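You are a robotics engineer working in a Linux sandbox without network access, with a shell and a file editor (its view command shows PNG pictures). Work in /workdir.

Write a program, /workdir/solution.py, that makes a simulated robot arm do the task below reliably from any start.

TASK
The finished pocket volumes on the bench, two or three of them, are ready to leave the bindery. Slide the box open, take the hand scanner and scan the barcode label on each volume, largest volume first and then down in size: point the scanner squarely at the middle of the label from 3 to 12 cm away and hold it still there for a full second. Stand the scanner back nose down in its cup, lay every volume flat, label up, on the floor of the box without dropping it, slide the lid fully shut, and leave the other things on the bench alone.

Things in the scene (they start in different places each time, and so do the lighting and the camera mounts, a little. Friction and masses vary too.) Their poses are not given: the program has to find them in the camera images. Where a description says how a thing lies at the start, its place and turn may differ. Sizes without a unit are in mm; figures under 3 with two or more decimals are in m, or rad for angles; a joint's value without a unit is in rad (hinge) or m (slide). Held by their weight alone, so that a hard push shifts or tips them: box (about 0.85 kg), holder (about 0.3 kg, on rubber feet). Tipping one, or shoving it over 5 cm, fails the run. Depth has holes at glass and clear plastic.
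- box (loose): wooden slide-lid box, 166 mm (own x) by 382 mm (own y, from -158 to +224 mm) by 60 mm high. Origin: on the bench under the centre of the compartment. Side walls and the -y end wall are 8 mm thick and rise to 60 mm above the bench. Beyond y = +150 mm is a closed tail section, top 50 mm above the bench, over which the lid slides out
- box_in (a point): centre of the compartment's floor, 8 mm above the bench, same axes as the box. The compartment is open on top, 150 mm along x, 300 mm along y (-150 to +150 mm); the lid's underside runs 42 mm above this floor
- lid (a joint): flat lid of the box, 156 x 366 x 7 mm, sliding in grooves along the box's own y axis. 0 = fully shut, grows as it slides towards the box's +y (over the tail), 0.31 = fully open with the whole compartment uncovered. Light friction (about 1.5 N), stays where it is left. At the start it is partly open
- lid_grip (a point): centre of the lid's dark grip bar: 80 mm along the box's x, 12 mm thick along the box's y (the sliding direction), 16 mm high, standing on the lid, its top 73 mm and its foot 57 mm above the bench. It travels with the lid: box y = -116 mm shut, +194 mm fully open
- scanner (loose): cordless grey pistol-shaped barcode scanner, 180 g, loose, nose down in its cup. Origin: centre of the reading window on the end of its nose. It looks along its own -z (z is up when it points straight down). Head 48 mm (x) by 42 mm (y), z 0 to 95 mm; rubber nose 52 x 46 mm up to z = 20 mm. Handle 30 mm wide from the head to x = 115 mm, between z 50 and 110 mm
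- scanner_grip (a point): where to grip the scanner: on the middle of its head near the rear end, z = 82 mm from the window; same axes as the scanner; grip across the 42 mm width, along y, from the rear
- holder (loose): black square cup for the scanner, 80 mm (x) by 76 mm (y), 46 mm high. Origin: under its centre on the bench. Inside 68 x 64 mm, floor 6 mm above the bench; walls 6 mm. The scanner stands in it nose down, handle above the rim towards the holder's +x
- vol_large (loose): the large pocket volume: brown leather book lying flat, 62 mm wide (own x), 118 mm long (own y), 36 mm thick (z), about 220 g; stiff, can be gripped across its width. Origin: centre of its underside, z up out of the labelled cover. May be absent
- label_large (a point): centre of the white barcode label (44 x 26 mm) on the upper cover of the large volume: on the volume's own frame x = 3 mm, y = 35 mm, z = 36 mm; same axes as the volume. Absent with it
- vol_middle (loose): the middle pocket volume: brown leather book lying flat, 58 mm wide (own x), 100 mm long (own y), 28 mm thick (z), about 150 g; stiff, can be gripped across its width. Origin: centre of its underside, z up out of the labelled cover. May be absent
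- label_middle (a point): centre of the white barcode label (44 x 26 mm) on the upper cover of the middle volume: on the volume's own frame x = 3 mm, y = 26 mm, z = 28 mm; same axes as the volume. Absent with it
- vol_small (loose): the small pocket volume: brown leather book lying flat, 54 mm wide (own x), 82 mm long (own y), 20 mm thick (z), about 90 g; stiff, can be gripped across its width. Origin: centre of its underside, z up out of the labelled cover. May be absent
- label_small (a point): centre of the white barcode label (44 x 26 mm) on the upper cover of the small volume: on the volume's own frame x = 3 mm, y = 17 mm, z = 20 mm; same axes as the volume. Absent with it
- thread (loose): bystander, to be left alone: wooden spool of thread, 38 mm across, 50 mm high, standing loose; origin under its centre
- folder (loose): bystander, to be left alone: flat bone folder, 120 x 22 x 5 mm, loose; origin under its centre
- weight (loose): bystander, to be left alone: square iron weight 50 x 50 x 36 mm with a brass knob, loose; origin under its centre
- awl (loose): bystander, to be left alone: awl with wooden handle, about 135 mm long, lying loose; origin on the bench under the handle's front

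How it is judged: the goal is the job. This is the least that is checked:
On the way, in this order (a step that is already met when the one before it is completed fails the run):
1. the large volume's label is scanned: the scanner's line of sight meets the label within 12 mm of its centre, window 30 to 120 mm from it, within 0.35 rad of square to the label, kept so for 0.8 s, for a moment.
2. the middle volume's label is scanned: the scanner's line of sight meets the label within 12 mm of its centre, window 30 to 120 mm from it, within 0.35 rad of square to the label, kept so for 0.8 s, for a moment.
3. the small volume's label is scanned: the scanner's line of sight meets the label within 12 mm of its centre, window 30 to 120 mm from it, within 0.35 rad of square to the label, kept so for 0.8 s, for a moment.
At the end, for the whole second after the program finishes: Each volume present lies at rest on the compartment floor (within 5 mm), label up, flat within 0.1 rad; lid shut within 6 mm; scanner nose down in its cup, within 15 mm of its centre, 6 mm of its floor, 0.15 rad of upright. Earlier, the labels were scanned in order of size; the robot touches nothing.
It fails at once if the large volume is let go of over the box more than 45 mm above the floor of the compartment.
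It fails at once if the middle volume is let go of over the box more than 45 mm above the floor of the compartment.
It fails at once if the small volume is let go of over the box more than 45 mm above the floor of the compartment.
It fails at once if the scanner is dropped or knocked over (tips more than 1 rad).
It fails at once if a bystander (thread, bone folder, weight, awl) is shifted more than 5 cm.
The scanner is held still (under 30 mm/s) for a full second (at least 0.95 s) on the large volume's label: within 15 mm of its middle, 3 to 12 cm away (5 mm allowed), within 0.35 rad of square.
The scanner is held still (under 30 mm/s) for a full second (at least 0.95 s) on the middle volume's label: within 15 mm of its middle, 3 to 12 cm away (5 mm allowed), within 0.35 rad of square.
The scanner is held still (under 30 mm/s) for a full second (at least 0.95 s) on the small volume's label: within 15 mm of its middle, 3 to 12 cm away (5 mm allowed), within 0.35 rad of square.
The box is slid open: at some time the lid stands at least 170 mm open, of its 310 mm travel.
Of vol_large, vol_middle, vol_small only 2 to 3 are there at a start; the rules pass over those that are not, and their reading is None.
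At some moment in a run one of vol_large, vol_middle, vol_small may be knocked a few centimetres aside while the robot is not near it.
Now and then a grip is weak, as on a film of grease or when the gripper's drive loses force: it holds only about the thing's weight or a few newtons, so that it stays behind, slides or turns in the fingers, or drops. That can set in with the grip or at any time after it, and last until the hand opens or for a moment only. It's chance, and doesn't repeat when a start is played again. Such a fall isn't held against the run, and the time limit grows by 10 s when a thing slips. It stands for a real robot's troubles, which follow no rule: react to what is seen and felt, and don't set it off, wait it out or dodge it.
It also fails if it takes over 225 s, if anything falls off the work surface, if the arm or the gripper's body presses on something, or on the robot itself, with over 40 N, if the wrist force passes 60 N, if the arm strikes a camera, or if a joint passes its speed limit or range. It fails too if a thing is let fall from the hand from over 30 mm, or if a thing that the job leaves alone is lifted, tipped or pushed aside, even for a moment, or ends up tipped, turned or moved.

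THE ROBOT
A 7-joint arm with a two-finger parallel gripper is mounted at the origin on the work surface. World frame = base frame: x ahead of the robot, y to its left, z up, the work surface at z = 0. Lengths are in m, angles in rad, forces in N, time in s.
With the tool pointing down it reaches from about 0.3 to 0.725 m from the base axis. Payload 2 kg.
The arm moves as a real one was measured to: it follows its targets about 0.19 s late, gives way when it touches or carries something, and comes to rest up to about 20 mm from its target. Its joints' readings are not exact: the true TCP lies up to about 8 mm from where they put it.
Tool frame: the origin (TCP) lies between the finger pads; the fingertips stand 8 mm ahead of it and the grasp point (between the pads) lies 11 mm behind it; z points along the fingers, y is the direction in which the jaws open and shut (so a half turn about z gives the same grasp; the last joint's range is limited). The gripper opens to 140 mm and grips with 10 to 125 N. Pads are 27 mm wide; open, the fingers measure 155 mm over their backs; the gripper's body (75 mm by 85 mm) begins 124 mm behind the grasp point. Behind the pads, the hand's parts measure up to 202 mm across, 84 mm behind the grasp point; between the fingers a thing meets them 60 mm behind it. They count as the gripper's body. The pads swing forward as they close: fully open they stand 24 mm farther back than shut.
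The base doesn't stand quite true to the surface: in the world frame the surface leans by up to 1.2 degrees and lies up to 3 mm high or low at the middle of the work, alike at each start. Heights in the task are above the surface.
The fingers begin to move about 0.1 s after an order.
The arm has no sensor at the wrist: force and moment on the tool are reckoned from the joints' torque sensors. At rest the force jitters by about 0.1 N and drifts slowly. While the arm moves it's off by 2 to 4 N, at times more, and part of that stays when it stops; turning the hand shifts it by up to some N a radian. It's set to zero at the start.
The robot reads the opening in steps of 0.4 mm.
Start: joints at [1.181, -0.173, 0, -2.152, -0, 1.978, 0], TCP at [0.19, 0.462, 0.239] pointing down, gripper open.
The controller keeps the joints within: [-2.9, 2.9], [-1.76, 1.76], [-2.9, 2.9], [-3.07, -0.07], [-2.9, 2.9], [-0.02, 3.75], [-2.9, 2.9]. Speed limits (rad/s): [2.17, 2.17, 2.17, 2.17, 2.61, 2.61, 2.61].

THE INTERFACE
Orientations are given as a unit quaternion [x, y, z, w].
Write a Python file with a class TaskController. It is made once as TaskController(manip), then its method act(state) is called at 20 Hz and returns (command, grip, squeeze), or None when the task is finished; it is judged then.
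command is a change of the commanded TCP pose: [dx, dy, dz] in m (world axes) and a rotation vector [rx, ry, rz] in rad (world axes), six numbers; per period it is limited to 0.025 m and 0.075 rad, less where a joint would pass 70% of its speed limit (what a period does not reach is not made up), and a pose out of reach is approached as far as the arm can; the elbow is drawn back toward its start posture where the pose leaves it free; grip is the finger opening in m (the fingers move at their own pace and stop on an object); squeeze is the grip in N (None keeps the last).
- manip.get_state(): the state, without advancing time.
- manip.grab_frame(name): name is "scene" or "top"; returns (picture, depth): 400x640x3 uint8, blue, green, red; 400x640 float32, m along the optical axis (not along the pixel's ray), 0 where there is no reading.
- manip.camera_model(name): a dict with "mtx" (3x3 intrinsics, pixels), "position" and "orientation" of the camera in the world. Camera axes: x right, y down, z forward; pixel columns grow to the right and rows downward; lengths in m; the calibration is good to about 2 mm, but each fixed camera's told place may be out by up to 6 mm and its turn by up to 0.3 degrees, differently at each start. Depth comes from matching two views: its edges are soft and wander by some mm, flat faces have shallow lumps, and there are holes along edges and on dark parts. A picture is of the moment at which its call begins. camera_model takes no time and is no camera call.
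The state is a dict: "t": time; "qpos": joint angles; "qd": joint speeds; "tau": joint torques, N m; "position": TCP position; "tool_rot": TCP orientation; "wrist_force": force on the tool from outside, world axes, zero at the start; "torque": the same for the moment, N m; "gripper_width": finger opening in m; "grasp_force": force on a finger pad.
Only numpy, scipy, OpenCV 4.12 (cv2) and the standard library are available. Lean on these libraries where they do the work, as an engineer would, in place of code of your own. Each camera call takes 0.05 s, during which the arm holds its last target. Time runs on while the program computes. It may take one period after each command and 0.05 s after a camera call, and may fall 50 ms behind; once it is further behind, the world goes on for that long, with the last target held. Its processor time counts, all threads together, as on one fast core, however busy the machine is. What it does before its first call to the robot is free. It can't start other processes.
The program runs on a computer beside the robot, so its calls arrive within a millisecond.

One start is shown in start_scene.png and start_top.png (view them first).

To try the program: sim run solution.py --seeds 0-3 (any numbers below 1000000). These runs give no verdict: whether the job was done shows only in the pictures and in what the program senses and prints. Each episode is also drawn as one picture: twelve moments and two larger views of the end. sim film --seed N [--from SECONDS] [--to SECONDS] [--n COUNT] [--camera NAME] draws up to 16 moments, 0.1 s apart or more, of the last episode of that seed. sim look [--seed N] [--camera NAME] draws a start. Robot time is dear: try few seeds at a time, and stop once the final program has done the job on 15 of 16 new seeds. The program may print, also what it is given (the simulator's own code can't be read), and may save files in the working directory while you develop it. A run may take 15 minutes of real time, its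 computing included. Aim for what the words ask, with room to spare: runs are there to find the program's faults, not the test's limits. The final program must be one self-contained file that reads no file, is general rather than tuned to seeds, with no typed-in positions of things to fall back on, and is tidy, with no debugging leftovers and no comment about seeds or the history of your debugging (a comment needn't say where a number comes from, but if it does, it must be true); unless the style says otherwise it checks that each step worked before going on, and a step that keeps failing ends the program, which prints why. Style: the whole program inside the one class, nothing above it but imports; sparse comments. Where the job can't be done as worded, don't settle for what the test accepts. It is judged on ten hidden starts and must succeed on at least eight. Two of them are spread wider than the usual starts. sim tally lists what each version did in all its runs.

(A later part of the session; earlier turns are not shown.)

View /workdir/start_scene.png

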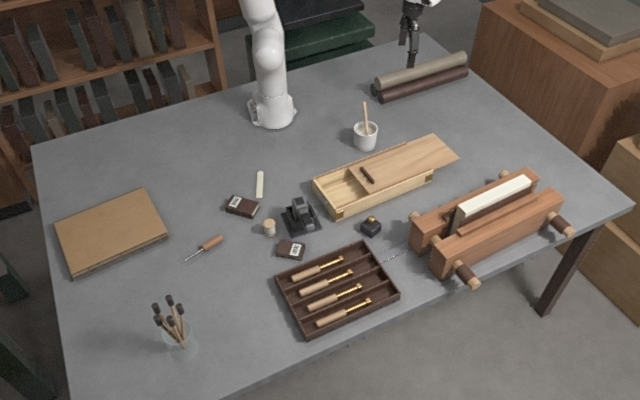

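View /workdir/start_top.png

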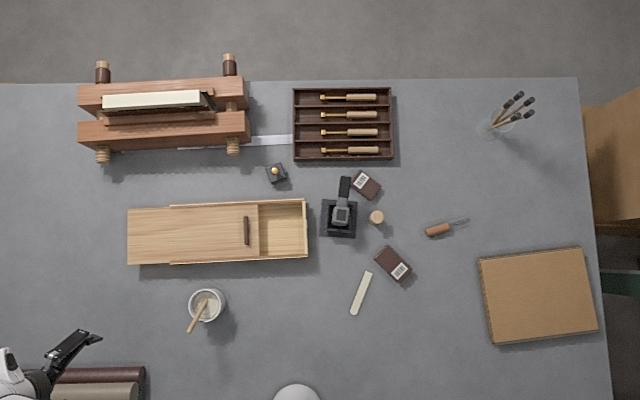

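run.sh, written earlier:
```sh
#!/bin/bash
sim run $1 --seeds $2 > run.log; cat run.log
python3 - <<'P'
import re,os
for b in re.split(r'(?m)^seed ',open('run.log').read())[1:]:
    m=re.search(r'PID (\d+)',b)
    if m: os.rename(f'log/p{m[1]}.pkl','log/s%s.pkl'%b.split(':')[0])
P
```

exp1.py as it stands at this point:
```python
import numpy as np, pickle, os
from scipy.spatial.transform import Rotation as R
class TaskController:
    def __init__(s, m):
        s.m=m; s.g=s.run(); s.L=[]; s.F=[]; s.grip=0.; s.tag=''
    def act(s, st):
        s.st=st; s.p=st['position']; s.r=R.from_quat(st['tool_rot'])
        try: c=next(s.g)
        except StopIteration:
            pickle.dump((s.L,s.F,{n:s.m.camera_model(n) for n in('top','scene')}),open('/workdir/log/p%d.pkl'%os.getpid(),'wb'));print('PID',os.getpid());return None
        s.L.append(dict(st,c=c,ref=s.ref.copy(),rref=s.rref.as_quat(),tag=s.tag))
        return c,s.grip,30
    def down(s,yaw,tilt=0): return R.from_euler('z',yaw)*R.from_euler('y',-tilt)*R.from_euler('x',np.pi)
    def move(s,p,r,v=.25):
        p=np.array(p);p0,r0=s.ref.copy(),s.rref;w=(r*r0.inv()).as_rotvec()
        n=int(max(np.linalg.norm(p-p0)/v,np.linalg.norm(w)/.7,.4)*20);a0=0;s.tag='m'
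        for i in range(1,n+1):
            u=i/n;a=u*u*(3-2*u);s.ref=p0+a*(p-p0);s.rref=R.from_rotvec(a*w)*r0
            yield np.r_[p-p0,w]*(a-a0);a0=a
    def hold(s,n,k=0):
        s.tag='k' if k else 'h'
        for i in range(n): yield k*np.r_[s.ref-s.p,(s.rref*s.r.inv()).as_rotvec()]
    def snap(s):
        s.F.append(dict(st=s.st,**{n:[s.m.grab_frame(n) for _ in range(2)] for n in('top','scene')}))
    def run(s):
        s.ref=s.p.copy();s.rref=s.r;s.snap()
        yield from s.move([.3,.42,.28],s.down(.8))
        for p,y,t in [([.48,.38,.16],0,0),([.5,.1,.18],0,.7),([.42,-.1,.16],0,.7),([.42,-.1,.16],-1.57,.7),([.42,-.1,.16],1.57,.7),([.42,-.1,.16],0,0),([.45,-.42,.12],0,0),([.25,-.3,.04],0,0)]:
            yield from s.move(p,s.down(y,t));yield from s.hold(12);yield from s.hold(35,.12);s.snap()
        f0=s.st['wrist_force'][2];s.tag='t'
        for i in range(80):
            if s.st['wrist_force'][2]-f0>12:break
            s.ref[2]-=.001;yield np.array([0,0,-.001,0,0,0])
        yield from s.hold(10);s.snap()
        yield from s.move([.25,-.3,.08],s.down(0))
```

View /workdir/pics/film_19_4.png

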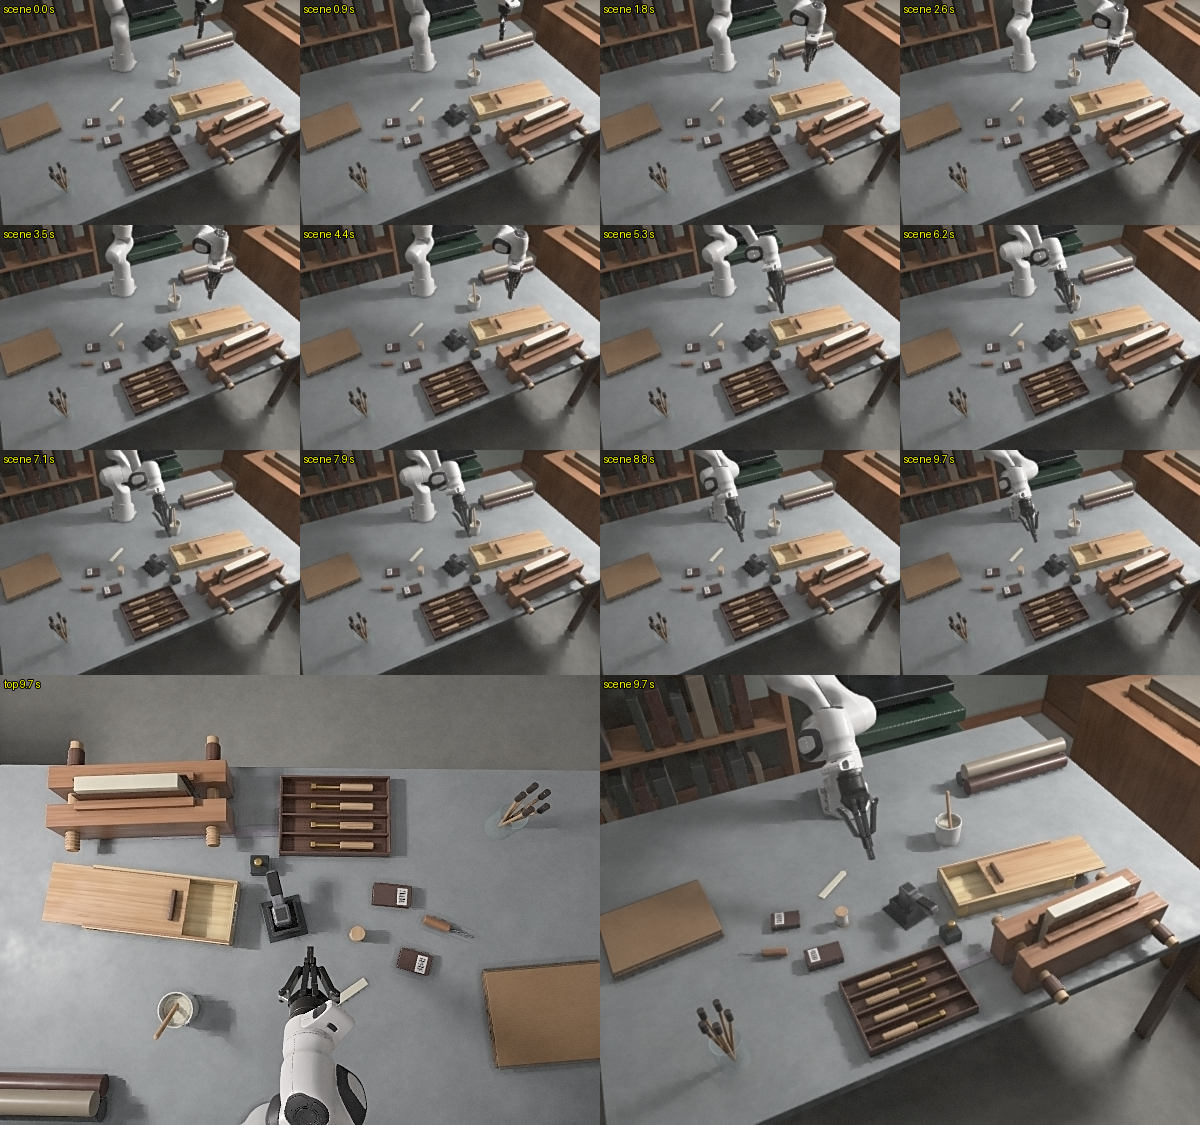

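```bash
cd /workdir; python3 - <<'E'
t=open('exp1.py').read()
a=t.index('for p,y,t in');b=t.index('\n',a)
t=t[:a]+"for p,y,t in [([.48,.38,.16],0,0),([.5,.2,.18],-1.57,.4),([.45,-.0,.16],-1.57,.5),([.56,-.1,.18],0,.5),([.45,-.2,.16],1.57,.45),([.45,-.2,.16],0,0),([.45,-.42,.12],0,0),([.25,-.33,.04],0,0)]:"+t[b:]
open('exp1.py','w').write(t)
E
./run.sh exp1.py 4-4; cat > an1.py <<'E'
import pickle,numpy as np,cv2
from scipy.spatial.transform import Rotation as R
np.set_printoptions(precision=1,suppress=True,linewidth=200)
L,F,M=pickle.load(open('log/s4.pkl','rb'))
cmd=L[0]['position'].copy()
for i,l in enumerate(L):
    cmd+=l['c'][:3]
    if i%5==0 or (l['tag']=='t' and i%2==0): print('%.2f'%l['t'],l['tag'],(l['position']-l['ref'])*1e3,(R.from_quat(l['tool_rot'])*R.from_quat(l['rref']).inv()).as_rotvec()*1e3,'bias',(cmd-l['ref'])*1e3,'F',l['wrist_force'],'z%.1f w%.1f %.1f'%(l['position'][2]*1e3,l['gripper_width']*1e3,l['grasp_force']))
rows=[]
for n in('top','scene'):
    m=M[n];ims=[]
    for f in F[1:9]:
        q=m['mtx']@R.from_quat(m['orientation']).inv().apply(f['st']['position']-m['position']);q=q[:2]/q[2]
        im=cv2.resize(cv2.getRectSubPix(f[n][0][0],(80,80),tuple(q)),None,fx=5,fy=5,interpolation=cv2.INTER_CUBIC);cv2.circle(im,(200,200),3,(0,0,255),-1);ims.append(im)
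    rows+=[np.hstack(ims[:4]),np.hstack(ims[4:])]
cv2.imwrite('pics/g.png',np.vstack(rows))
E
python3 an1.py
```

View /workdir/pics/g.png

```text
seed 4: stopped at 37.15 s: the program stopped with an error, or used up its computing time (37.15 s)
  peaks (forces smoothed over 0.04 s; joint_speed as a share of its limit): {'wrist_N': 14.04, 'joint_speed': 0.69}
  printed:
    Traceback (most recent call last):
      File "/workdir/exp1.py", line 8, in act
        try: c=next(s.g)
               ~~~~^^^^^
    StopIteration
    
    During handling of the above exception, another exception occurred:
    
    Traceback (most recent call last):
      File "/workdir/exp1.py", line 10, in act
        pickle.dump((s.L,s.F,{n:s.m.camera_model(n) for n in('top','scene')}),open('/workdir/log/p%d.pkl'%os.getpid(),'wb'));print('PID',os.getpid());return None
        ~~~~~~~~~~~^^^^^^^^^^^^^^^^^^^^^^^^^^^^^^^^^^^^^^^^^^^^^^^^^^^^^^^^^^^^^^^^^^^^^^^^^^^^^^^^^^^^^^^^^^^^^^^^^^^^^^^^^
    OSError: [Errno 27] File too large
seed 4 drawn, picture: /workdir/pics/film_20_4.png
1 run
Traceback (most recent call last):
  File "/workdir/an1.py", line 4, in <module>
    L,F,M=pickle.load(open('log/s4.pkl','rb'))
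                      ~~~~^^^^^^^^^^^^^^^^^^^
FileNotFoundError: [Errno 2] No such file or directory: 'log/s4.pkl'
```

```text
The path /workdir/pics/g.png does not exist. Please provide a valid path.
```

```bash
cd /workdir; ls -l log; df -h . | tail -1; rm log/*; sed -i 's/\[s.m.grab_frame(n) for _ in range(2)\]/[(lambda a:(a[0],a[1].astype("f2")))(s.m.grab_frame(n))]/' exp1.py; ./run.sh exp1.py 4-4; python3 an1.py
```

View /workdir/pics/g.png

```text
total 65536
-rw-r--r-- 1 agent agent 67108864 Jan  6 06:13 p7617.pkl
/dev/vda        252G  2.5G   79G   4% /
seed 4: ran (37.56 s, 0.06 s of it while the program computed)
  peaks (forces smoothed over 0.04 s; joint_speed as a share of its limit): {'wrist_N': 15.29, 'joint_speed': 0.69}
  printed:
    PID 9597
seed 4 drawn, picture: /workdir/pics/film_21_4.png
1 run
0.00 m [-3.1  1.1 -1.3] [-0.2  0.2 10.7] bias [0. 0. 0.] F [0. 0. 0.] z234.6 w139.9 0.0
0.35 m [-66.   23.9 -28.9] [ -3.6   4.2 219.9] bias [0. 0. 0.] F [-1.   1.8 -0.6] z235.1 w105.2 0.0
0.60 m [-41.1  14.8 -21.2] [  9.5   4.7 145.3] bias [0. 0. 0.] F [ 3.1  1.4 -0.3] z258.1 w42.6 0.0
0.85 m [-28.1   2.7  19.3] [ 23.   -1.  147.4] bias [0. 0. 0.] F [1.  3.  1.4] z277.4 w0.0 0.0
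1.10 m [-64.9   8.1  36.8] [  6.6   8.3 251.3] bias [0. 0. 0.] F [-1.5  2.   0.6] z256.8 w0.0 0.0
1.35 m [-63.    3.5  35.4] [ -4.6   3.7 258.9] bias [0. 0. 0.] F [0.7 2.6 0.6] z217.3 w0.0 0.0
1.60 m [-37.6  -6.3  17.9] [-19.   -0.6 160. ] bias [0. 0. 0.] F [2.1 2.6 0. ] z178.6 w0.0 0.0
1.85 h [ -8.8 -11.5  -3.5] [-26.5   1.3  37.2] bias [0. 0. 0.] F [ 2.4  3.  -0.3] z156.5 w0.0 0.0
2.10 h [-4.3 -8.1 -3.6] [-25.   -2.9  17.8] bias [0. 0. 0.] F [0.8 3.  1. ] z156.4 w0.0 0.0
2.35 k [-4.4 -5.9 -2.5] [-21.2  -3.2  15.4] bias [1.  1.4 0.6] F [0.4 4.4 0.3] z157.5 w0.0 0.0
2.60 k [-3.3 -5.5 -1.7] [-17.5  -2.8  11. ] bias [3.4 4.9 2. ] F [0.9 4.6 0.7] z158.3 w0.0 0.0
2.85 k [-1.5 -3.4  0.7] [-7.9 -2.3  4.2] bias [4.7 7.4 2.1] F [ 2.3  3.5 -0.1] z160.7 w0.0 0.0
3.10 k [-0.7 -1.3  1.1] [-2.  -0.3  0.4] bias [5.3 8.7 1.4] F [0.5 2.  0.6] z161.1 w0.0 0.0
3.35 k [-0.5 -0.1  0.1] [-0.7  1.7 -0.7] bias [5.6 9.  1.1] F [3.2 3.8 1.9] z160.1 w0.0 0.0
3.60 k [-0.5  0.5 -0.3] [ 0.8  3.1 -1.1] bias [5.9 8.9 1.3] F [4.6 3.  0.8] z159.7 w0.0 0.0
3.85 k [-0.6  0.9 -0.2] [ 2.5  4.  -1.4] bias [6.2 8.4 1.4] F [2.9 4.4 1. ] z159.8 w0.0 0.0
4.20 m [-0.7  2.6 -0.4] [6.7 6.3 7.2] bias [6.5 8.  1.5] F [2.2 3.  0.8] z159.8 w0.0 0.0
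4.45 m [-1.6 13.2 -1.5] [26.3 24.4 79.7] bias [6.5 8.  1.5] F [ 1.3  3.8 -0. ] z159.8 w0.0 0.0
4.70 m [ 0.4 27.8 -3.7] [ 46.4  43.9 155.4] bias [6.5 8.  1.5] F [-0.2  4.4  1.4] z159.8 w0.0 0.0
4.95 m [ 3.7 37.  -6.6] [ 53.   52.6 210.6] bias [6.5 8.  1.5] F [ 1.6  4.  -0.2] z159.8 w0.0 0.0
5.20 m [ 7.6 41.2 -7. ] [ 62.   45.2 242. ] bias [6.5 8.  1.5] F [3.6 4.3 0.2] z162.7 w0.0 0.0
5.45 m [ 7.1 42.2 -7.4] [ 61.7  40.4 249.7] bias [6.5 8.  1.5] F [ 4.   3.2 -0.7] z165.6 w0.0 0.0
5.70 m [ 4.5 38.7 -8.4] [ 54.6  36.6 231. ] bias [6.5 8.  1.5] F [ 4.5  5.3 -0.6] z167.6 w0.0 0.0
5.95 m [ 0.5 31.1 -8.1] [ 44.6  28.  187.3] bias [6.5 8.  1.5] F [ 4.1  4.  -1.5] z170.3 w0.0 0.0
6.20 m [-1.6 23.1 -3.6] [ 32.1  11.  119. ] bias [6.5 8.  1.5] F [ 5.9  5.6 -0.8] z176.2 w0.0 0.0
6.45 h [-0.9 14.8 -2.4] [13.6 -7.6 34.9] bias [6.5 8.  1.5] F [ 5.3  7.3 -1.8] z177.6 w0.0 0.0
6.70 h [ 0.4 12.8 -2.9] [  7.8 -13.7   9.2] bias [6.5 8.  1.5] F [ 6.2  2.9 -1.3] z177.1 w0.0 0.0
6.95 h [ 1.1 12.1 -2.6] [  6.9 -15.1   5.6] bias [6.5 8.  1.5] F [ 5.9  3.9 -0. ] z177.4 w0.0 0.0
7.20 k [ 1.1 10.8 -2.4] [  5.4 -14.1   3.9] bias [5.7 1.  3. ] F [ 6.7  4.3 -1. ] z177.6 w0.0 0.0
7.45 k [ 1.3  4.9 -2. ] [ 0.3 -9.5 -5.9] bias [ 5.1 -3.4  4.3] F [ 4.1  4.3 -2.1] z178.0 w0.0 0.0
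7.70 k [ 1.5  0.9 -1.7] [ -2.4  -6.4 -12.8] bias [ 4.2 -4.7  5.3] F [ 4.5  4.7 -2.6] z178.3 w0.0 0.0
7.95 k [ 1.2  0.6 -1.6] [ -3.3  -4.8 -12.8] bias [ 3.4 -5.1  6.3] F [ 6.6  6.9 -2.1] z178.4 w0.0 0.0
8.20 k [ 1.   0.9 -1.6] [-3.  -2.4 -7.8] bias [ 2.8 -5.5  7.3] F [ 7.   7.1 -2.6] z178.4 w0.0 0.0
8.45 k [ 1.3  0.6 -1.6] [-2.2  0.2 -2.7] bias [ 2.1 -6.   8.3] F [ 5.5  6.8 -2.1] z178.4 w0.0 0.0
8.70 k [ 1.2  0.5 -0.6] [-1.1  0.9 -0.3] bias [ 1.3 -6.3  8.9] F [ 5.9  4.  -1.4] z179.4 w0.0 0.0
9.05 m [13.2 45.1  5.8] [20.  -0.1  0.5] bias [ 1.3 -6.3  8.9] F [ 3.9  4.2 -0.4] z181.2 w0.0 0.0
9.30 m [28.6 86.9 13.2] [16.1 11.7 -6.3] bias [ 1.3 -6.3  8.9] F [ 4.6  7.  -0.1] z179.6 w0.0 0.0
9.55 m [26.4 52.  14.1] [ -5.6  20.9 -19.7] bias [ 1.3 -6.3  8.9] F [ 7.2  4.9 -0.2] z174.3 w0.0 0.0
9.80 h [ 4.4 -3.7  8.2] [-17.2  25.  -22.3] bias [ 1.3 -6.3  8.9] F [ 6.9  0.8 -0. ] z168.2 w0.0 0.0
10.05 h [-2.4 -2.7  7.2] [-11.5  22.   -9. ] bias [ 1.3 -6.3  8.9] F [ 3.1  6.1 -2.4] z167.2 w0.0 0.0
10.30 k [-2.3 -1.2  7.1] [-12.8  20.5  -4.3] bias [ 1.9 -6.   7.2] F [3.8 4.3 0.4] z167.1 w0.0 0.0
10.55 k [-0.8 -1.2  5. ] [-8.4 14.7 -2.9] bias [ 2.8 -5.2  3.5] F [ 4.8  5.1 -0.8] z165.0 w0.0 0.0
10.80 k [-0.1 -0.6  0.6] [-1.8  9.6  1.7] bias [ 2.9 -4.7  2.1] F [ 4.9  3.6 -0.4] z160.6 w0.0 0.0
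11.05 k [-0.  -0.  -1.1] [1.1 6.  4.8] bias [ 2.9 -4.6  2.5] F [5.3 5.1 0.2] z158.9 w0.0 0.0
11.30 k [ 0.   0.  -0.4] [1.3 2.9 5.8] bias [ 2.9 -4.6  3. ] F [ 3.5  5.5 -0.1] z159.6 w0.0 0.0
11.55 k [ 0.1 -0.3  0.3] [0.2 1.2 5.7] bias [ 2.9 -4.5  2.9] F [ 4.3  5.3 -0.7] z160.3 w0.0 0.0
11.80 k [ 0.2 -0.7  0.6] [-1.2  0.6  5.5] bias [ 2.8 -4.2  2.6] F [ 6.   5.8 -0.7] z160.6 w0.0 0.0
12.15 m [-0.2 -0.4  0.7] [-2.8 -0.4 -4. ] bias [ 2.7 -3.9  2.4] F [ 6.3  5.6 -1.4] z160.8 w0.0 0.0
12.40 m [-5.6  6.4 -1.5] [  0.5  -5.1 -96.5] bias [ 2.7 -3.9  2.4] F [4.9 6.1 0.3] z159.8 w0.0 0.0
12.65 m [-8.9 13.  -4.4] [   3.4   -8.8 -187.1] bias [ 2.7 -3.9  2.4] F [ 5.1  5.7 -1. ] z159.2 w0.0 0.0
12.90 m [-10.4  16.4  -5.3] [   8.1   -8.1 -244.6] bias [ 2.7 -3.9  2.4] F [3.1 4.1 0.6] z161.4 w0.0 0.0
13.15 m [-11.2  15.8  -5.9] [  17.3   -2.4 -275.6] bias [ 2.7 -3.9  2.4] F [ 3.9  5.1 -0.5] z164.1 w0.0 0.0
13.40 m [-12.6  13.8  -6.6] [  27.9    8.3 -278.6] bias [ 2.7 -3.9  2.4] F [ 0.1  4.8 -2.1] z166.8 w0.0 0.0
13.65 m [-12.8   7.2  -5.7] [  20.8   13.6 -249.1] bias [ 2.7 -3.9  2.4] F [ 2.2  4.7 -1.2] z170.7 w0.0 0.0
13.90 m [-14.2   0.8  -6.3] [  23.2   24.7 -199.5] bias [ 2.7 -3.9  2.4] F [ 2.3  5.1 -0. ] z172.3 w0.0 0.0
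14.15 m [-13.2  -0.5  -7.7] [  27.9   34.  -115.7] bias [ 2.7 -3.9  2.4] F [ 1.7  3.1 -1.5] z172.2 w0.0 0.0
14.40 h [-6.3 -3.  -4.3] [ 30.   26.7 -26.7] bias [ 2.7 -3.9  2.4] F [ 1.7  4.1 -2.4] z175.7 w0.0 0.0
14.65 h [-5.2 -1.1 -3.1] [35.5 23.5 -3.8] bias [ 2.7 -3.9  2.4] F [ 1.9  4.6 -0.3] z176.9 w0.0 0.0
14.90 k [-4.   3.1 -1.2] [41.4 20.7  3.1] bias [ 3.2 -4.3  2.5] F [ 1.3  3.3 -1.3] z178.8 w0.0 0.0
15.15 k [-4.   2.1 -0.5] [33.5 21.6  3.9] bias [ 5.6 -6.   3. ] F [ 1.7  1.8 -1.9] z179.5 w0.0 0.0
15.40 k [-0.9 -0.1  1.5] [10.6 13.7  4.1] bias [ 7.  -6.5  2.6] F [-1.   4.1 -0.2] z181.5 w0.0 0.0
15.65 k [ 1.6 -0.9  0.7] [-1.5  6.2 -0.9] bias [ 6.4 -6.   1.8] F [1.8 3.8 0.6] z180.7 w0.0 0.0
15.90 k [ 1.2 -0.7 -1. ] [-2.9  2.8 -2.5] bias [ 5.6 -5.5  2.1] F [0.9 3.2 0.8] z179.0 w0.0 0.0
16.15 k [ 0.4 -0.5 -0.8] [-1.1  0.6 -1.5] bias [ 5.1 -5.2  2.7] F [-0.6  3.2  0.1] z179.2 w0.0 0.0
16.40 k [ 0.1  0.  -0.1] [ 0.5 -0.8 -0.1] bias [ 5.  -5.   2.9] F [-0.   2.3 -0.6] z179.9 w0.0 0.0
16.65 m [0.1 0.5 0.5] [ 1.2 -1.9 -1.7] bias [ 5.1 -5.1  2.8] F [ 1.9  4.4 -1.3] z180.5 w0.0 0.0
17.00 m [5.3 5.4 1.1] [  2.4  -3.8 -69.6] bias [ 5.1 -5.1  2.8] F [-0.2  3.5 -0.4] z180.0 w0.0 0.0
17.25 m [13.9  5.6  0. ] [  -6.2  -14.1 -162.7] bias [ 5.1 -5.1  2.8] F [ 1.3  3.7 -1.7] z176.9 w0.0 0.0
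17.50 m [14.8  4.1 -6.4] [ -12.9   -8.6 -232.2] bias [ 5.1 -5.1  2.8] F [ 1.8  4.7 -0.5] z167.5 w0.0 0.0
17.75 m [14.   7.  -5.3] [  -3.4   -3.9 -265.4] bias [ 5.1 -5.1  2.8] F [ 1.9  2.7 -0.5] z165.4 w0.0 0.0
18.00 m [11.3 13.9  0.3] [  26.7  -10.5 -268. ] bias [ 5.1 -5.1  2.8] F [ 0.7  1.4 -2.3] z167.6 w0.0 0.0
18.25 m [ 8.3 18.4  5.8] [  61.7  -20.7 -251.5] bias [ 5.1 -5.1  2.8] F [ 1.   0.6 -1.8] z170.0 w0.0 0.0
18.50 m [10.3 16.2 12.1] [  55.   -29.4 -205.9] bias [ 5.1 -5.1  2.8] F [ 1.4 -0.4 -1.9] z173.9 w0.0 0.0
18.75 m [8.9 9.3 7.8] [  27.2  -13.6 -127.8] bias [ 5.1 -5.1  2.8] F [1.8 0.8 1.7] z168.1 w0.0 0.0
19.00 h [7.5 4.1 0.7] [ 28.   -8.2 -43.6] bias [ 5.1 -5.1  2.8] F [ 2.3 -0.3 -0.3] z160.7 w0.0 0.0
19.25 h [ 7.1  0.8 -2. ] [ 27.2  -4.5 -17.6] bias [ 5.1 -5.1  2.8] F [ 1.9  1.5 -0.7] z158.0 w0.0 0.0
19.50 h [ 6.9 -0.6 -4.1] [28.9 -1.1 -7. ] bias [ 5.1 -5.1  2.8] F [2.8 1.5 0.4] z155.9 w0.0 0.0
19.75 k [ 5.4 -1.  -5.4] [30.4  2.   5. ] bias [ 1.3 -4.6  5.8] F [ 1.8  0.9 -0.1] z154.6 w0.0 0.0
20.00 k [ 2.9 -1.7 -0.2] [21.   5.1 16. ] bias [-0.9 -3.7  7.6] F [ 3.  -1.5 -3. ] z159.8 w0.0 0.0
20.25 k [ 1.9 -1.   4.7] [10.3  3.6 11. ] bias [-2.3 -2.9  5.5] F [ 2.5  0.5 -1.1] z164.7 w0.0 0.0
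20.50 k [0.2 0.5 2.9] [4.2 0.5 3.5] bias [-2.8 -2.8  3.2] F [3.  0.9 0.1] z162.9 w0.0 0.0
20.75 k [-0.6  1.2  0.4] [ 2.2 -1.  -0.2] bias [-2.6 -3.4  2.4] F [ 1.5 -0.3 -0.9] z160.4 w0.0 0.0
21.00 k [-0.5  1.1 -0.3] [ 1.5 -1.7 -1.1] bias [-2.3 -4.1  2.5] F [0.5 0.7 0.3] z159.7 w0.0 0.0
21.25 k [-0.5  0.9 -0.3] [ 1.5 -1.7 -0.9] bias [-2.  -4.7  2.7] F [-0.1  0.2  1. ] z159.7 w0.0 0.0
21.60 m [-0.3  0.6 -0.2] [ 12.3 -12.3  46.6] bias [-2.  -4.7  2.7] F [1.3 1.5 0.4] z159.8 w0.0 0.0
21.85 m [ 1.7 -1.4 -0.7] [ 28.7 -27.8 126.1] bias [-2.  -4.7  2.7] F [ 1.5  1.2 -1. ] z159.3 w0.0 0.0
22.10 m [ 3.  -2.5 -1.2] [ 41.4 -37.1 190.2] bias [-2.  -4.7  2.7] F [ 0.8  0.4 -0.3] z158.8 w0.0 0.0
22.35 m [ 3.5 -2.2 -0.9] [ 49.7 -39.7 232.1] bias [-2.  -4.7  2.7] F [1.9 1.1 0. ] z159.1 w0.0 0.0
22.60 m [ 2.9 -0.7 -0.5] [ 54.4 -35.6 250.6] bias [-2.  -4.7  2.7] F [ 1.5  0.9 -0.7] z159.5 w0.0 0.0
22.85 m [ 1.6  1.5 -0.2] [ 55.3 -26.2 245. ] bias [-2.  -4.7  2.7] F [ 0.8 -0.1 -2. ] z159.8 w0.0 0.0
23.10 m [-0.   3.4 -0. ] [ 51.5 -13.  214.6] bias [-2.  -4.7  2.7] F [2.1 3.  0.9] z160.0 w0.0 0.0
23.35 m [-1.2  4.5 -0.3] [ 40.8   1.6 159.5] bias [-2.  -4.7  2.7] F [ 2.5  2.4 -0.3] z159.7 w0.0 0.0
23.60 m [-1.6  4.8 -0.7] [20.2 11.6 80.8] bias [-2.  -4.7  2.7] F [ 2.   3.7 -2.1] z159.3 w0.0 0.0
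23.85 h [-1.7  4.7 -0.8] [ 4.  19.3 14.9] bias [-2.  -4.7  2.7] F [1.8 3.6 0.8] z159.2 w0.0 0.0
24.10 h [-2.   4.  -0.8] [ 2.6 19.9  3.4] bias [-2.  -4.7  2.7] F [1.  2.8 0.6] z159.2 w0.0 0.0
24.35 k [-2.1  3.9 -0.8] [ 2.5 19.9  2. ] bias [-1.5 -5.6  2.9] F [0.7 3.1 0.8] z159.2 w0.0 0.0
24.60 k [-2.2  3.5 -0.8] [ 2.5 20.   1.1] bias [-0.2 -7.9  3.3] F [1.4 3.9 0.5] z159.2 w0.0 0.0
24.85 k [-2.8  1.9 -0.7] [ 2.4 19.6 -2.5] bias [ 1.3 -9.4  3.8] F [ 1.9  3.5 -0.6] z159.3 w0.0 0.0
25.10 k [-0.7 -0.2 -0.1] [-0.8 12.2 -4.5] bias [ 2.4 -9.8  4. ] F [ 2.2  3.3 -0.6] z159.9 w0.0 0.0
25.35 k [ 1.4 -1.3  0.5] [-3.6  5.9 -5. ] bias [ 2.  -9.3  3.8] F [ 0.7  2.3 -0.3] z160.5 w0.0 0.0
25.60 k [ 2.1 -1.7  0.6] [-4.6  3.6 -5.2] bias [ 0.8 -8.3  3.4] F [ 1.4  3.6 -0.3] z160.6 w0.0 0.0
25.85 k [ 1.1 -1.7  0. ] [-4.7  3.1 -6. ] bias [-0.2 -7.2  3.3] F [3.6 4.1 1.7] z160.0 w0.0 0.0
26.20 m [-0.5  7.2  1.5] [-5.   2.3 -6.4] bias [-0.4 -6.7  3.3] F [ 3.7  4.3 -0.2] z160.0 w0.0 0.0
26.45 m [-2.3 70.  15. ] [-6.4 -5.2 -4.2] bias [-0.4 -6.7  3.3] F [2.4 7.5 0.5] z160.3 w0.0 0.0
26.70 m [-12.1  94.4  24.3] [-11.6 -17.5  -6.3] bias [-0.4 -6.7  3.3] F [2.1 5.7 0.1] z152.6 w0.0 0.0
26.95 m [-17.3  47.7  16.2] [-15.  -16.4 -11.4] bias [-0.4 -6.7  3.3] F [ 1.2  2.5 -0.5] z136.2 w0.0 0.0
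27.20 h [-13.   -0.3   0.1] [-18.8 -12.9 -10.8] bias [-0.4 -6.7  3.3] F [2.5 2.7 0. ] z120.1 w0.0 0.0
27.45 h [-5.7 -2.5 -1.1] [-21.8 -15.   -3.5] bias [-0.4 -6.7  3.3] F [1.5 2.5 0.2] z118.9 w0.0 0.0
27.70 k [-3.4 -1.9 -0. ] [-22.1 -17.9  -0.9] bias [ 0.9 -5.9  3.3] F [1.3 3.2 0.5] z120.0 w0.0 0.0
27.95 k [-3.7 -0.1  1.4] [-13.4 -13.   -0. ] bias [ 3.1 -5.4  3. ] F [0.2 2.6 0.4] z121.4 w0.0 0.0
28.20 k [-1.5  0.7  1.7] [-4.1 -6.   2.8] bias [ 4.6 -5.7  1.9] F [ 1.6  2.2 -1.9] z121.7 w0.0 0.0
28.45 k [ 0.6  0.2 -0.1] [ 1.5 -2.   4.1] bias [ 4.7 -6.   1.5] F [1.6 2.1 1. ] z119.9 w0.0 0.0
28.70 k [ 1.4 -0.3 -0.8] [ 3.9 -1.7  3.9] bias [ 4.  -5.9  1.9] F [0.9 2.4 1.2] z119.2 w0.0 0.0
28.95 k [ 1.6 -0.1 -0.8] [ 5.1 -2.8  3.9] bias [ 3.1 -5.8  2.3] F [-0.2  3.   1.3] z119.2 w0.0 0.0
29.20 k [ 1.9  0.2 -0.8] [ 6.2 -3.7  4. ] bias [ 2.  -5.9  2.8] F [ 0.9  5.  -0.3] z119.2 w0.0 0.0
29.55 m [16.9 -6.2  5. ] [ 7.3 -4.6  4. ] bias [ 1.6 -6.   3. ] F [ 0.3  4.1 -1.4] z119.1 w0.0 0.0
29.80 m [ 71.9 -32.2  24. ] [19.1  6.9 -6. ] bias [ 1.6 -6.   3. ] F [ 3.7  3.8 -0.1] z110.6 w0.0 0.0
30.05 m [ 88.4 -45.4  24.6] [ 29.4  20.9 -23.9] bias [ 1.6 -6.   3. ] F [ 3.5  2.5 -0.5] z79.7 w0.0 0.0
30.30 m [ 43.3 -27.4   9.6] [ 36.2  27.5 -28.4] bias [ 1.6 -6.   3. ] F [1.  5.5 0. ] z49.6 w0.0 0.0
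30.55 h [ 3.5 -0.9 -2. ] [ 36.7  21.1 -26.6] bias [ 1.6 -6.   3. ] F [ 0.9  5.  -0.5] z38.0 w0.0 0.0
30.80 h [2.3 2.  0.7] [ 30.5  13.2 -24.9] bias [ 1.6 -6.   3. ] F [ 1.6  4.  -0.2] z40.7 w0.0 0.0
31.05 k [3.3 2.2 0.9] [ 29.2  12.6 -22.6] bias [ 0.4 -6.7  2.7] F [ 0.5  3.2 -2.1] z40.9 w0.0 0.0
31.30 k [ 3.2  0.7 -0.4] [ 19.4   7.1 -15. ] bias [-1.7 -7.6  2.5] F [ 1.2  4.  -0.2] z39.6 w0.0 0.0
31.55 k [ 0.8  0.1 -1.2] [ 7.7  2.3 -5.2] bias [-2.7 -7.7  3.1] F [ 1.1  1.7 -0.3] z38.8 w0.0 0.0
31.80 k [-0.3  0.5 -0.2] [ 0.9 -0.9  0. ] bias [-2.7 -7.9  3.5] F [ 1.5  3.6 -2.1] z39.8 w0.0 0.0
32.05 k [-0.3  0.7  0.6] [-1.4 -1.8  1.5] bias [-2.6 -8.3  3.3] F [1.2 2.2 1.1] z40.6 w0.0 0.0
32.30 k [-0.4  0.5  0.6] [-2.  -1.3  1.6] bias [-2.4 -8.6  2.9] F [ 0.   2.4 -0.8] z40.6 w0.0 0.0
32.55 k [-0.6  0.4  0.6] [-2.4 -0.9  1.5] bias [-2.1 -8.9  2.6] F [ 0.2  3.3 -1.7] z40.6 w0.0 0.0
32.70 t [-0.6  0.3  1.6] [-2.6 -0.6  1.5] bias [-1.9 -8.9  2.4] F [ 0.4  3.9 -1. ] z40.6 w0.0 0.0
32.90 t [-0.7  0.2  3.7] [-2.8 -0.3  1.5] bias [-1.9 -8.9  2.4] F [-0.3  3.6 -0.9] z40.7 w0.0 0.0
33.00 t [-0.7  0.2  5.6] [-3.  -0.3  1.5] bias [-1.9 -8.9  2.4] F [ 0.1  3.6 -0.7] z40.6 w0.0 0.0
33.10 t [-0.8  0.2  7.4] [-3.8 -0.7  1.5] bias [-1.9 -8.9  2.4] F [-0.7  3.1 -0.5] z40.4 w0.0 0.0
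33.15 t [-0.8  0.2  8.1] [-4.4 -1.1  1.5] bias [-1.9 -8.9  2.4] F [ 1.3  3.6 -0.2] z40.1 w0.0 0.0
33.20 t [-1.   0.4  8.8] [-5.  -1.5  1.4] bias [-1.9 -8.9  2.4] F [1.1 4.  0.4] z39.8 w0.0 0.0
33.30 t [-1.3  0.7  9.8] [-6.1 -2.1  1.5] bias [-1.9 -8.9  2.4] F [ 1.7  3.7 -0.4] z38.8 w0.0 0.0
33.40 t [-1.5  1.  10.4] [-6.9 -2.4  1.5] bias [-1.9 -8.9  2.4] F [ 2.5  4.4 -1.3] z37.4 w0.0 0.0
33.50 t [-1.7  1.1 10.6] [-7.4 -2.4  1.6] bias [-1.9 -8.9  2.4] F [0.8 3.8 1.1] z35.6 w0.0 0.0
33.60 t [-1.9  1.2 10.6] [-7.6 -2.2  1.7] bias [-1.9 -8.9  2.4] F [ 2.7  2.  -0.3] z33.6 w0.0 0.0
33.65 t [-1.9  1.1 10.6] [-7.7 -2.1  1.7] bias [-1.9 -8.9  2.4] F [ 1.4  3.  -1. ] z32.6 w0.0 0.0
33.70 t [-1.9  1.1 10.6] [-7.8 -1.9  1.7] bias [-1.9 -8.9  2.4] F [1.9 1.2 1.2] z31.6 w0.0 0.0
33.80 t [-2.   1.  10.5] [-8.  -1.6  1.7] bias [-1.9 -8.9  2.4] F [2.7 3.9 2.5] z29.5 w0.0 0.0
33.90 t [-2.   1.  10.5] [-8.1 -1.3  1.8] bias [-1.9 -8.9  2.4] F [2.  4.2 0.3] z27.5 w0.0 0.0
34.00 t [-2.1  0.9 10.5] [-8.3 -1.1  1.8] bias [-1.9 -8.9  2.4] F [2.5 4.9 1.3] z25.5 w0.0 0.0
34.10 t [-2.1  0.8 10.5] [-8.5 -0.8  1.9] bias [-1.9 -8.9  2.4] F [ 2.2  4.  -0.6] z23.5 w0.0 0.0
34.15 t [-2.1  0.8 10.5] [-8.6 -0.7  1.9] bias [-1.9 -8.9  2.4] F [1.8 3.2 1.3] z22.5 w0.0 0.0
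34.20 t [-2.2  0.8 10.5] [-8.7 -0.6  2. ] bias [-1.9 -8.9  2.4] F [1.4 3.1 1.5] z21.5 w0.0 0.0
34.30 t [-2.2  0.7 10.5] [-8.8 -0.4  2. ] bias [-1.9 -8.9  2.4] F [1.4 3.5 0.8] z19.5 w0.0 0.0
34.40 t [-2.2  0.7 10.6] [-9.  -0.3  2.1] bias [-1.9 -8.9  2.4] F [ 0.7  4.9 -0.1] z17.6 w0.0 0.0
34.50 t [-2.3  0.6 10.6] [-9.2 -0.1  2.2] bias [-1.9 -8.9  2.4] F [1.1 3.4 0.1] z15.6 w0.0 0.0
34.60 t [-2.3  0.6 10.6] [-9.3  0.1  2.3] bias [-1.9 -8.9  2.4] F [1.8 2.3 0.7] z13.6 w0.0 0.0
34.65 t [-2.3  0.6 10.6] [-9.4  0.2  2.3] bias [-1.9 -8.9  2.4] F [1.1 3.6 1.3] z12.6 w0.0 0.0
34.70 t [-2.3  0.5 10.6] [-9.4  0.2  2.3] bias [-1.9 -8.9  2.4] F [1.2 3.4 1.3] z11.6 w0.0 0.0
34.80 t [-2.3  0.3 11.1] [-10.   -0.    2.4] bias [-1.9 -8.9  2.4] F [-0.2  6.8  3.7] z10.1 w-0.0 1.8
34.90 t [-2.2  0.2 13.1] [-10.4  -0.2   2.5] bias [-1.9 -8.9  2.4] F [0.8 5.5 4.2] z10.1 w-0.0 2.9
35.00 t [-2.2  0.2 15. ] [-10.5  -0.3   2.5] bias [-1.9 -8.9  2.4] F [0.5 6.  6.1] z10.0 w-0.0 3.9
35.10 t [-2.2  0.2 17. ] [-10.6  -0.4   2.5] bias [-1.9 -8.9  2.4] F [0.  6.9 8.7] z10.0 w-0.0 5.0
35.15 t [-2.2  0.2 18. ] [-10.7  -0.4   2.5] bias [-1.9 -8.9  2.4] F [-0.7  7.   9.8] z10.0 w-0.0 5.6
35.40 h [-2.2  0.2 18. ] [-10.9  -0.4   2.6] bias [-1.9 -8.9  2.4] F [-1.2  7.7 13.1] z10.0 w-0.0 7.2
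35.65 h [-2.2  0.2 18. ] [-11.   -0.4   2.7] bias [-1.9 -8.9  2.4] F [-1.3  7.7 13. ] z10.0 w-0.0 7.2
36.00 m [ -2.1 -20.2 -42. ] [-11.3  -0.6   3.2] bias [-1.9 -8.9  2.4] F [ 1.8  3.6 -0.6] z10.2 w-0.0 0.2
```

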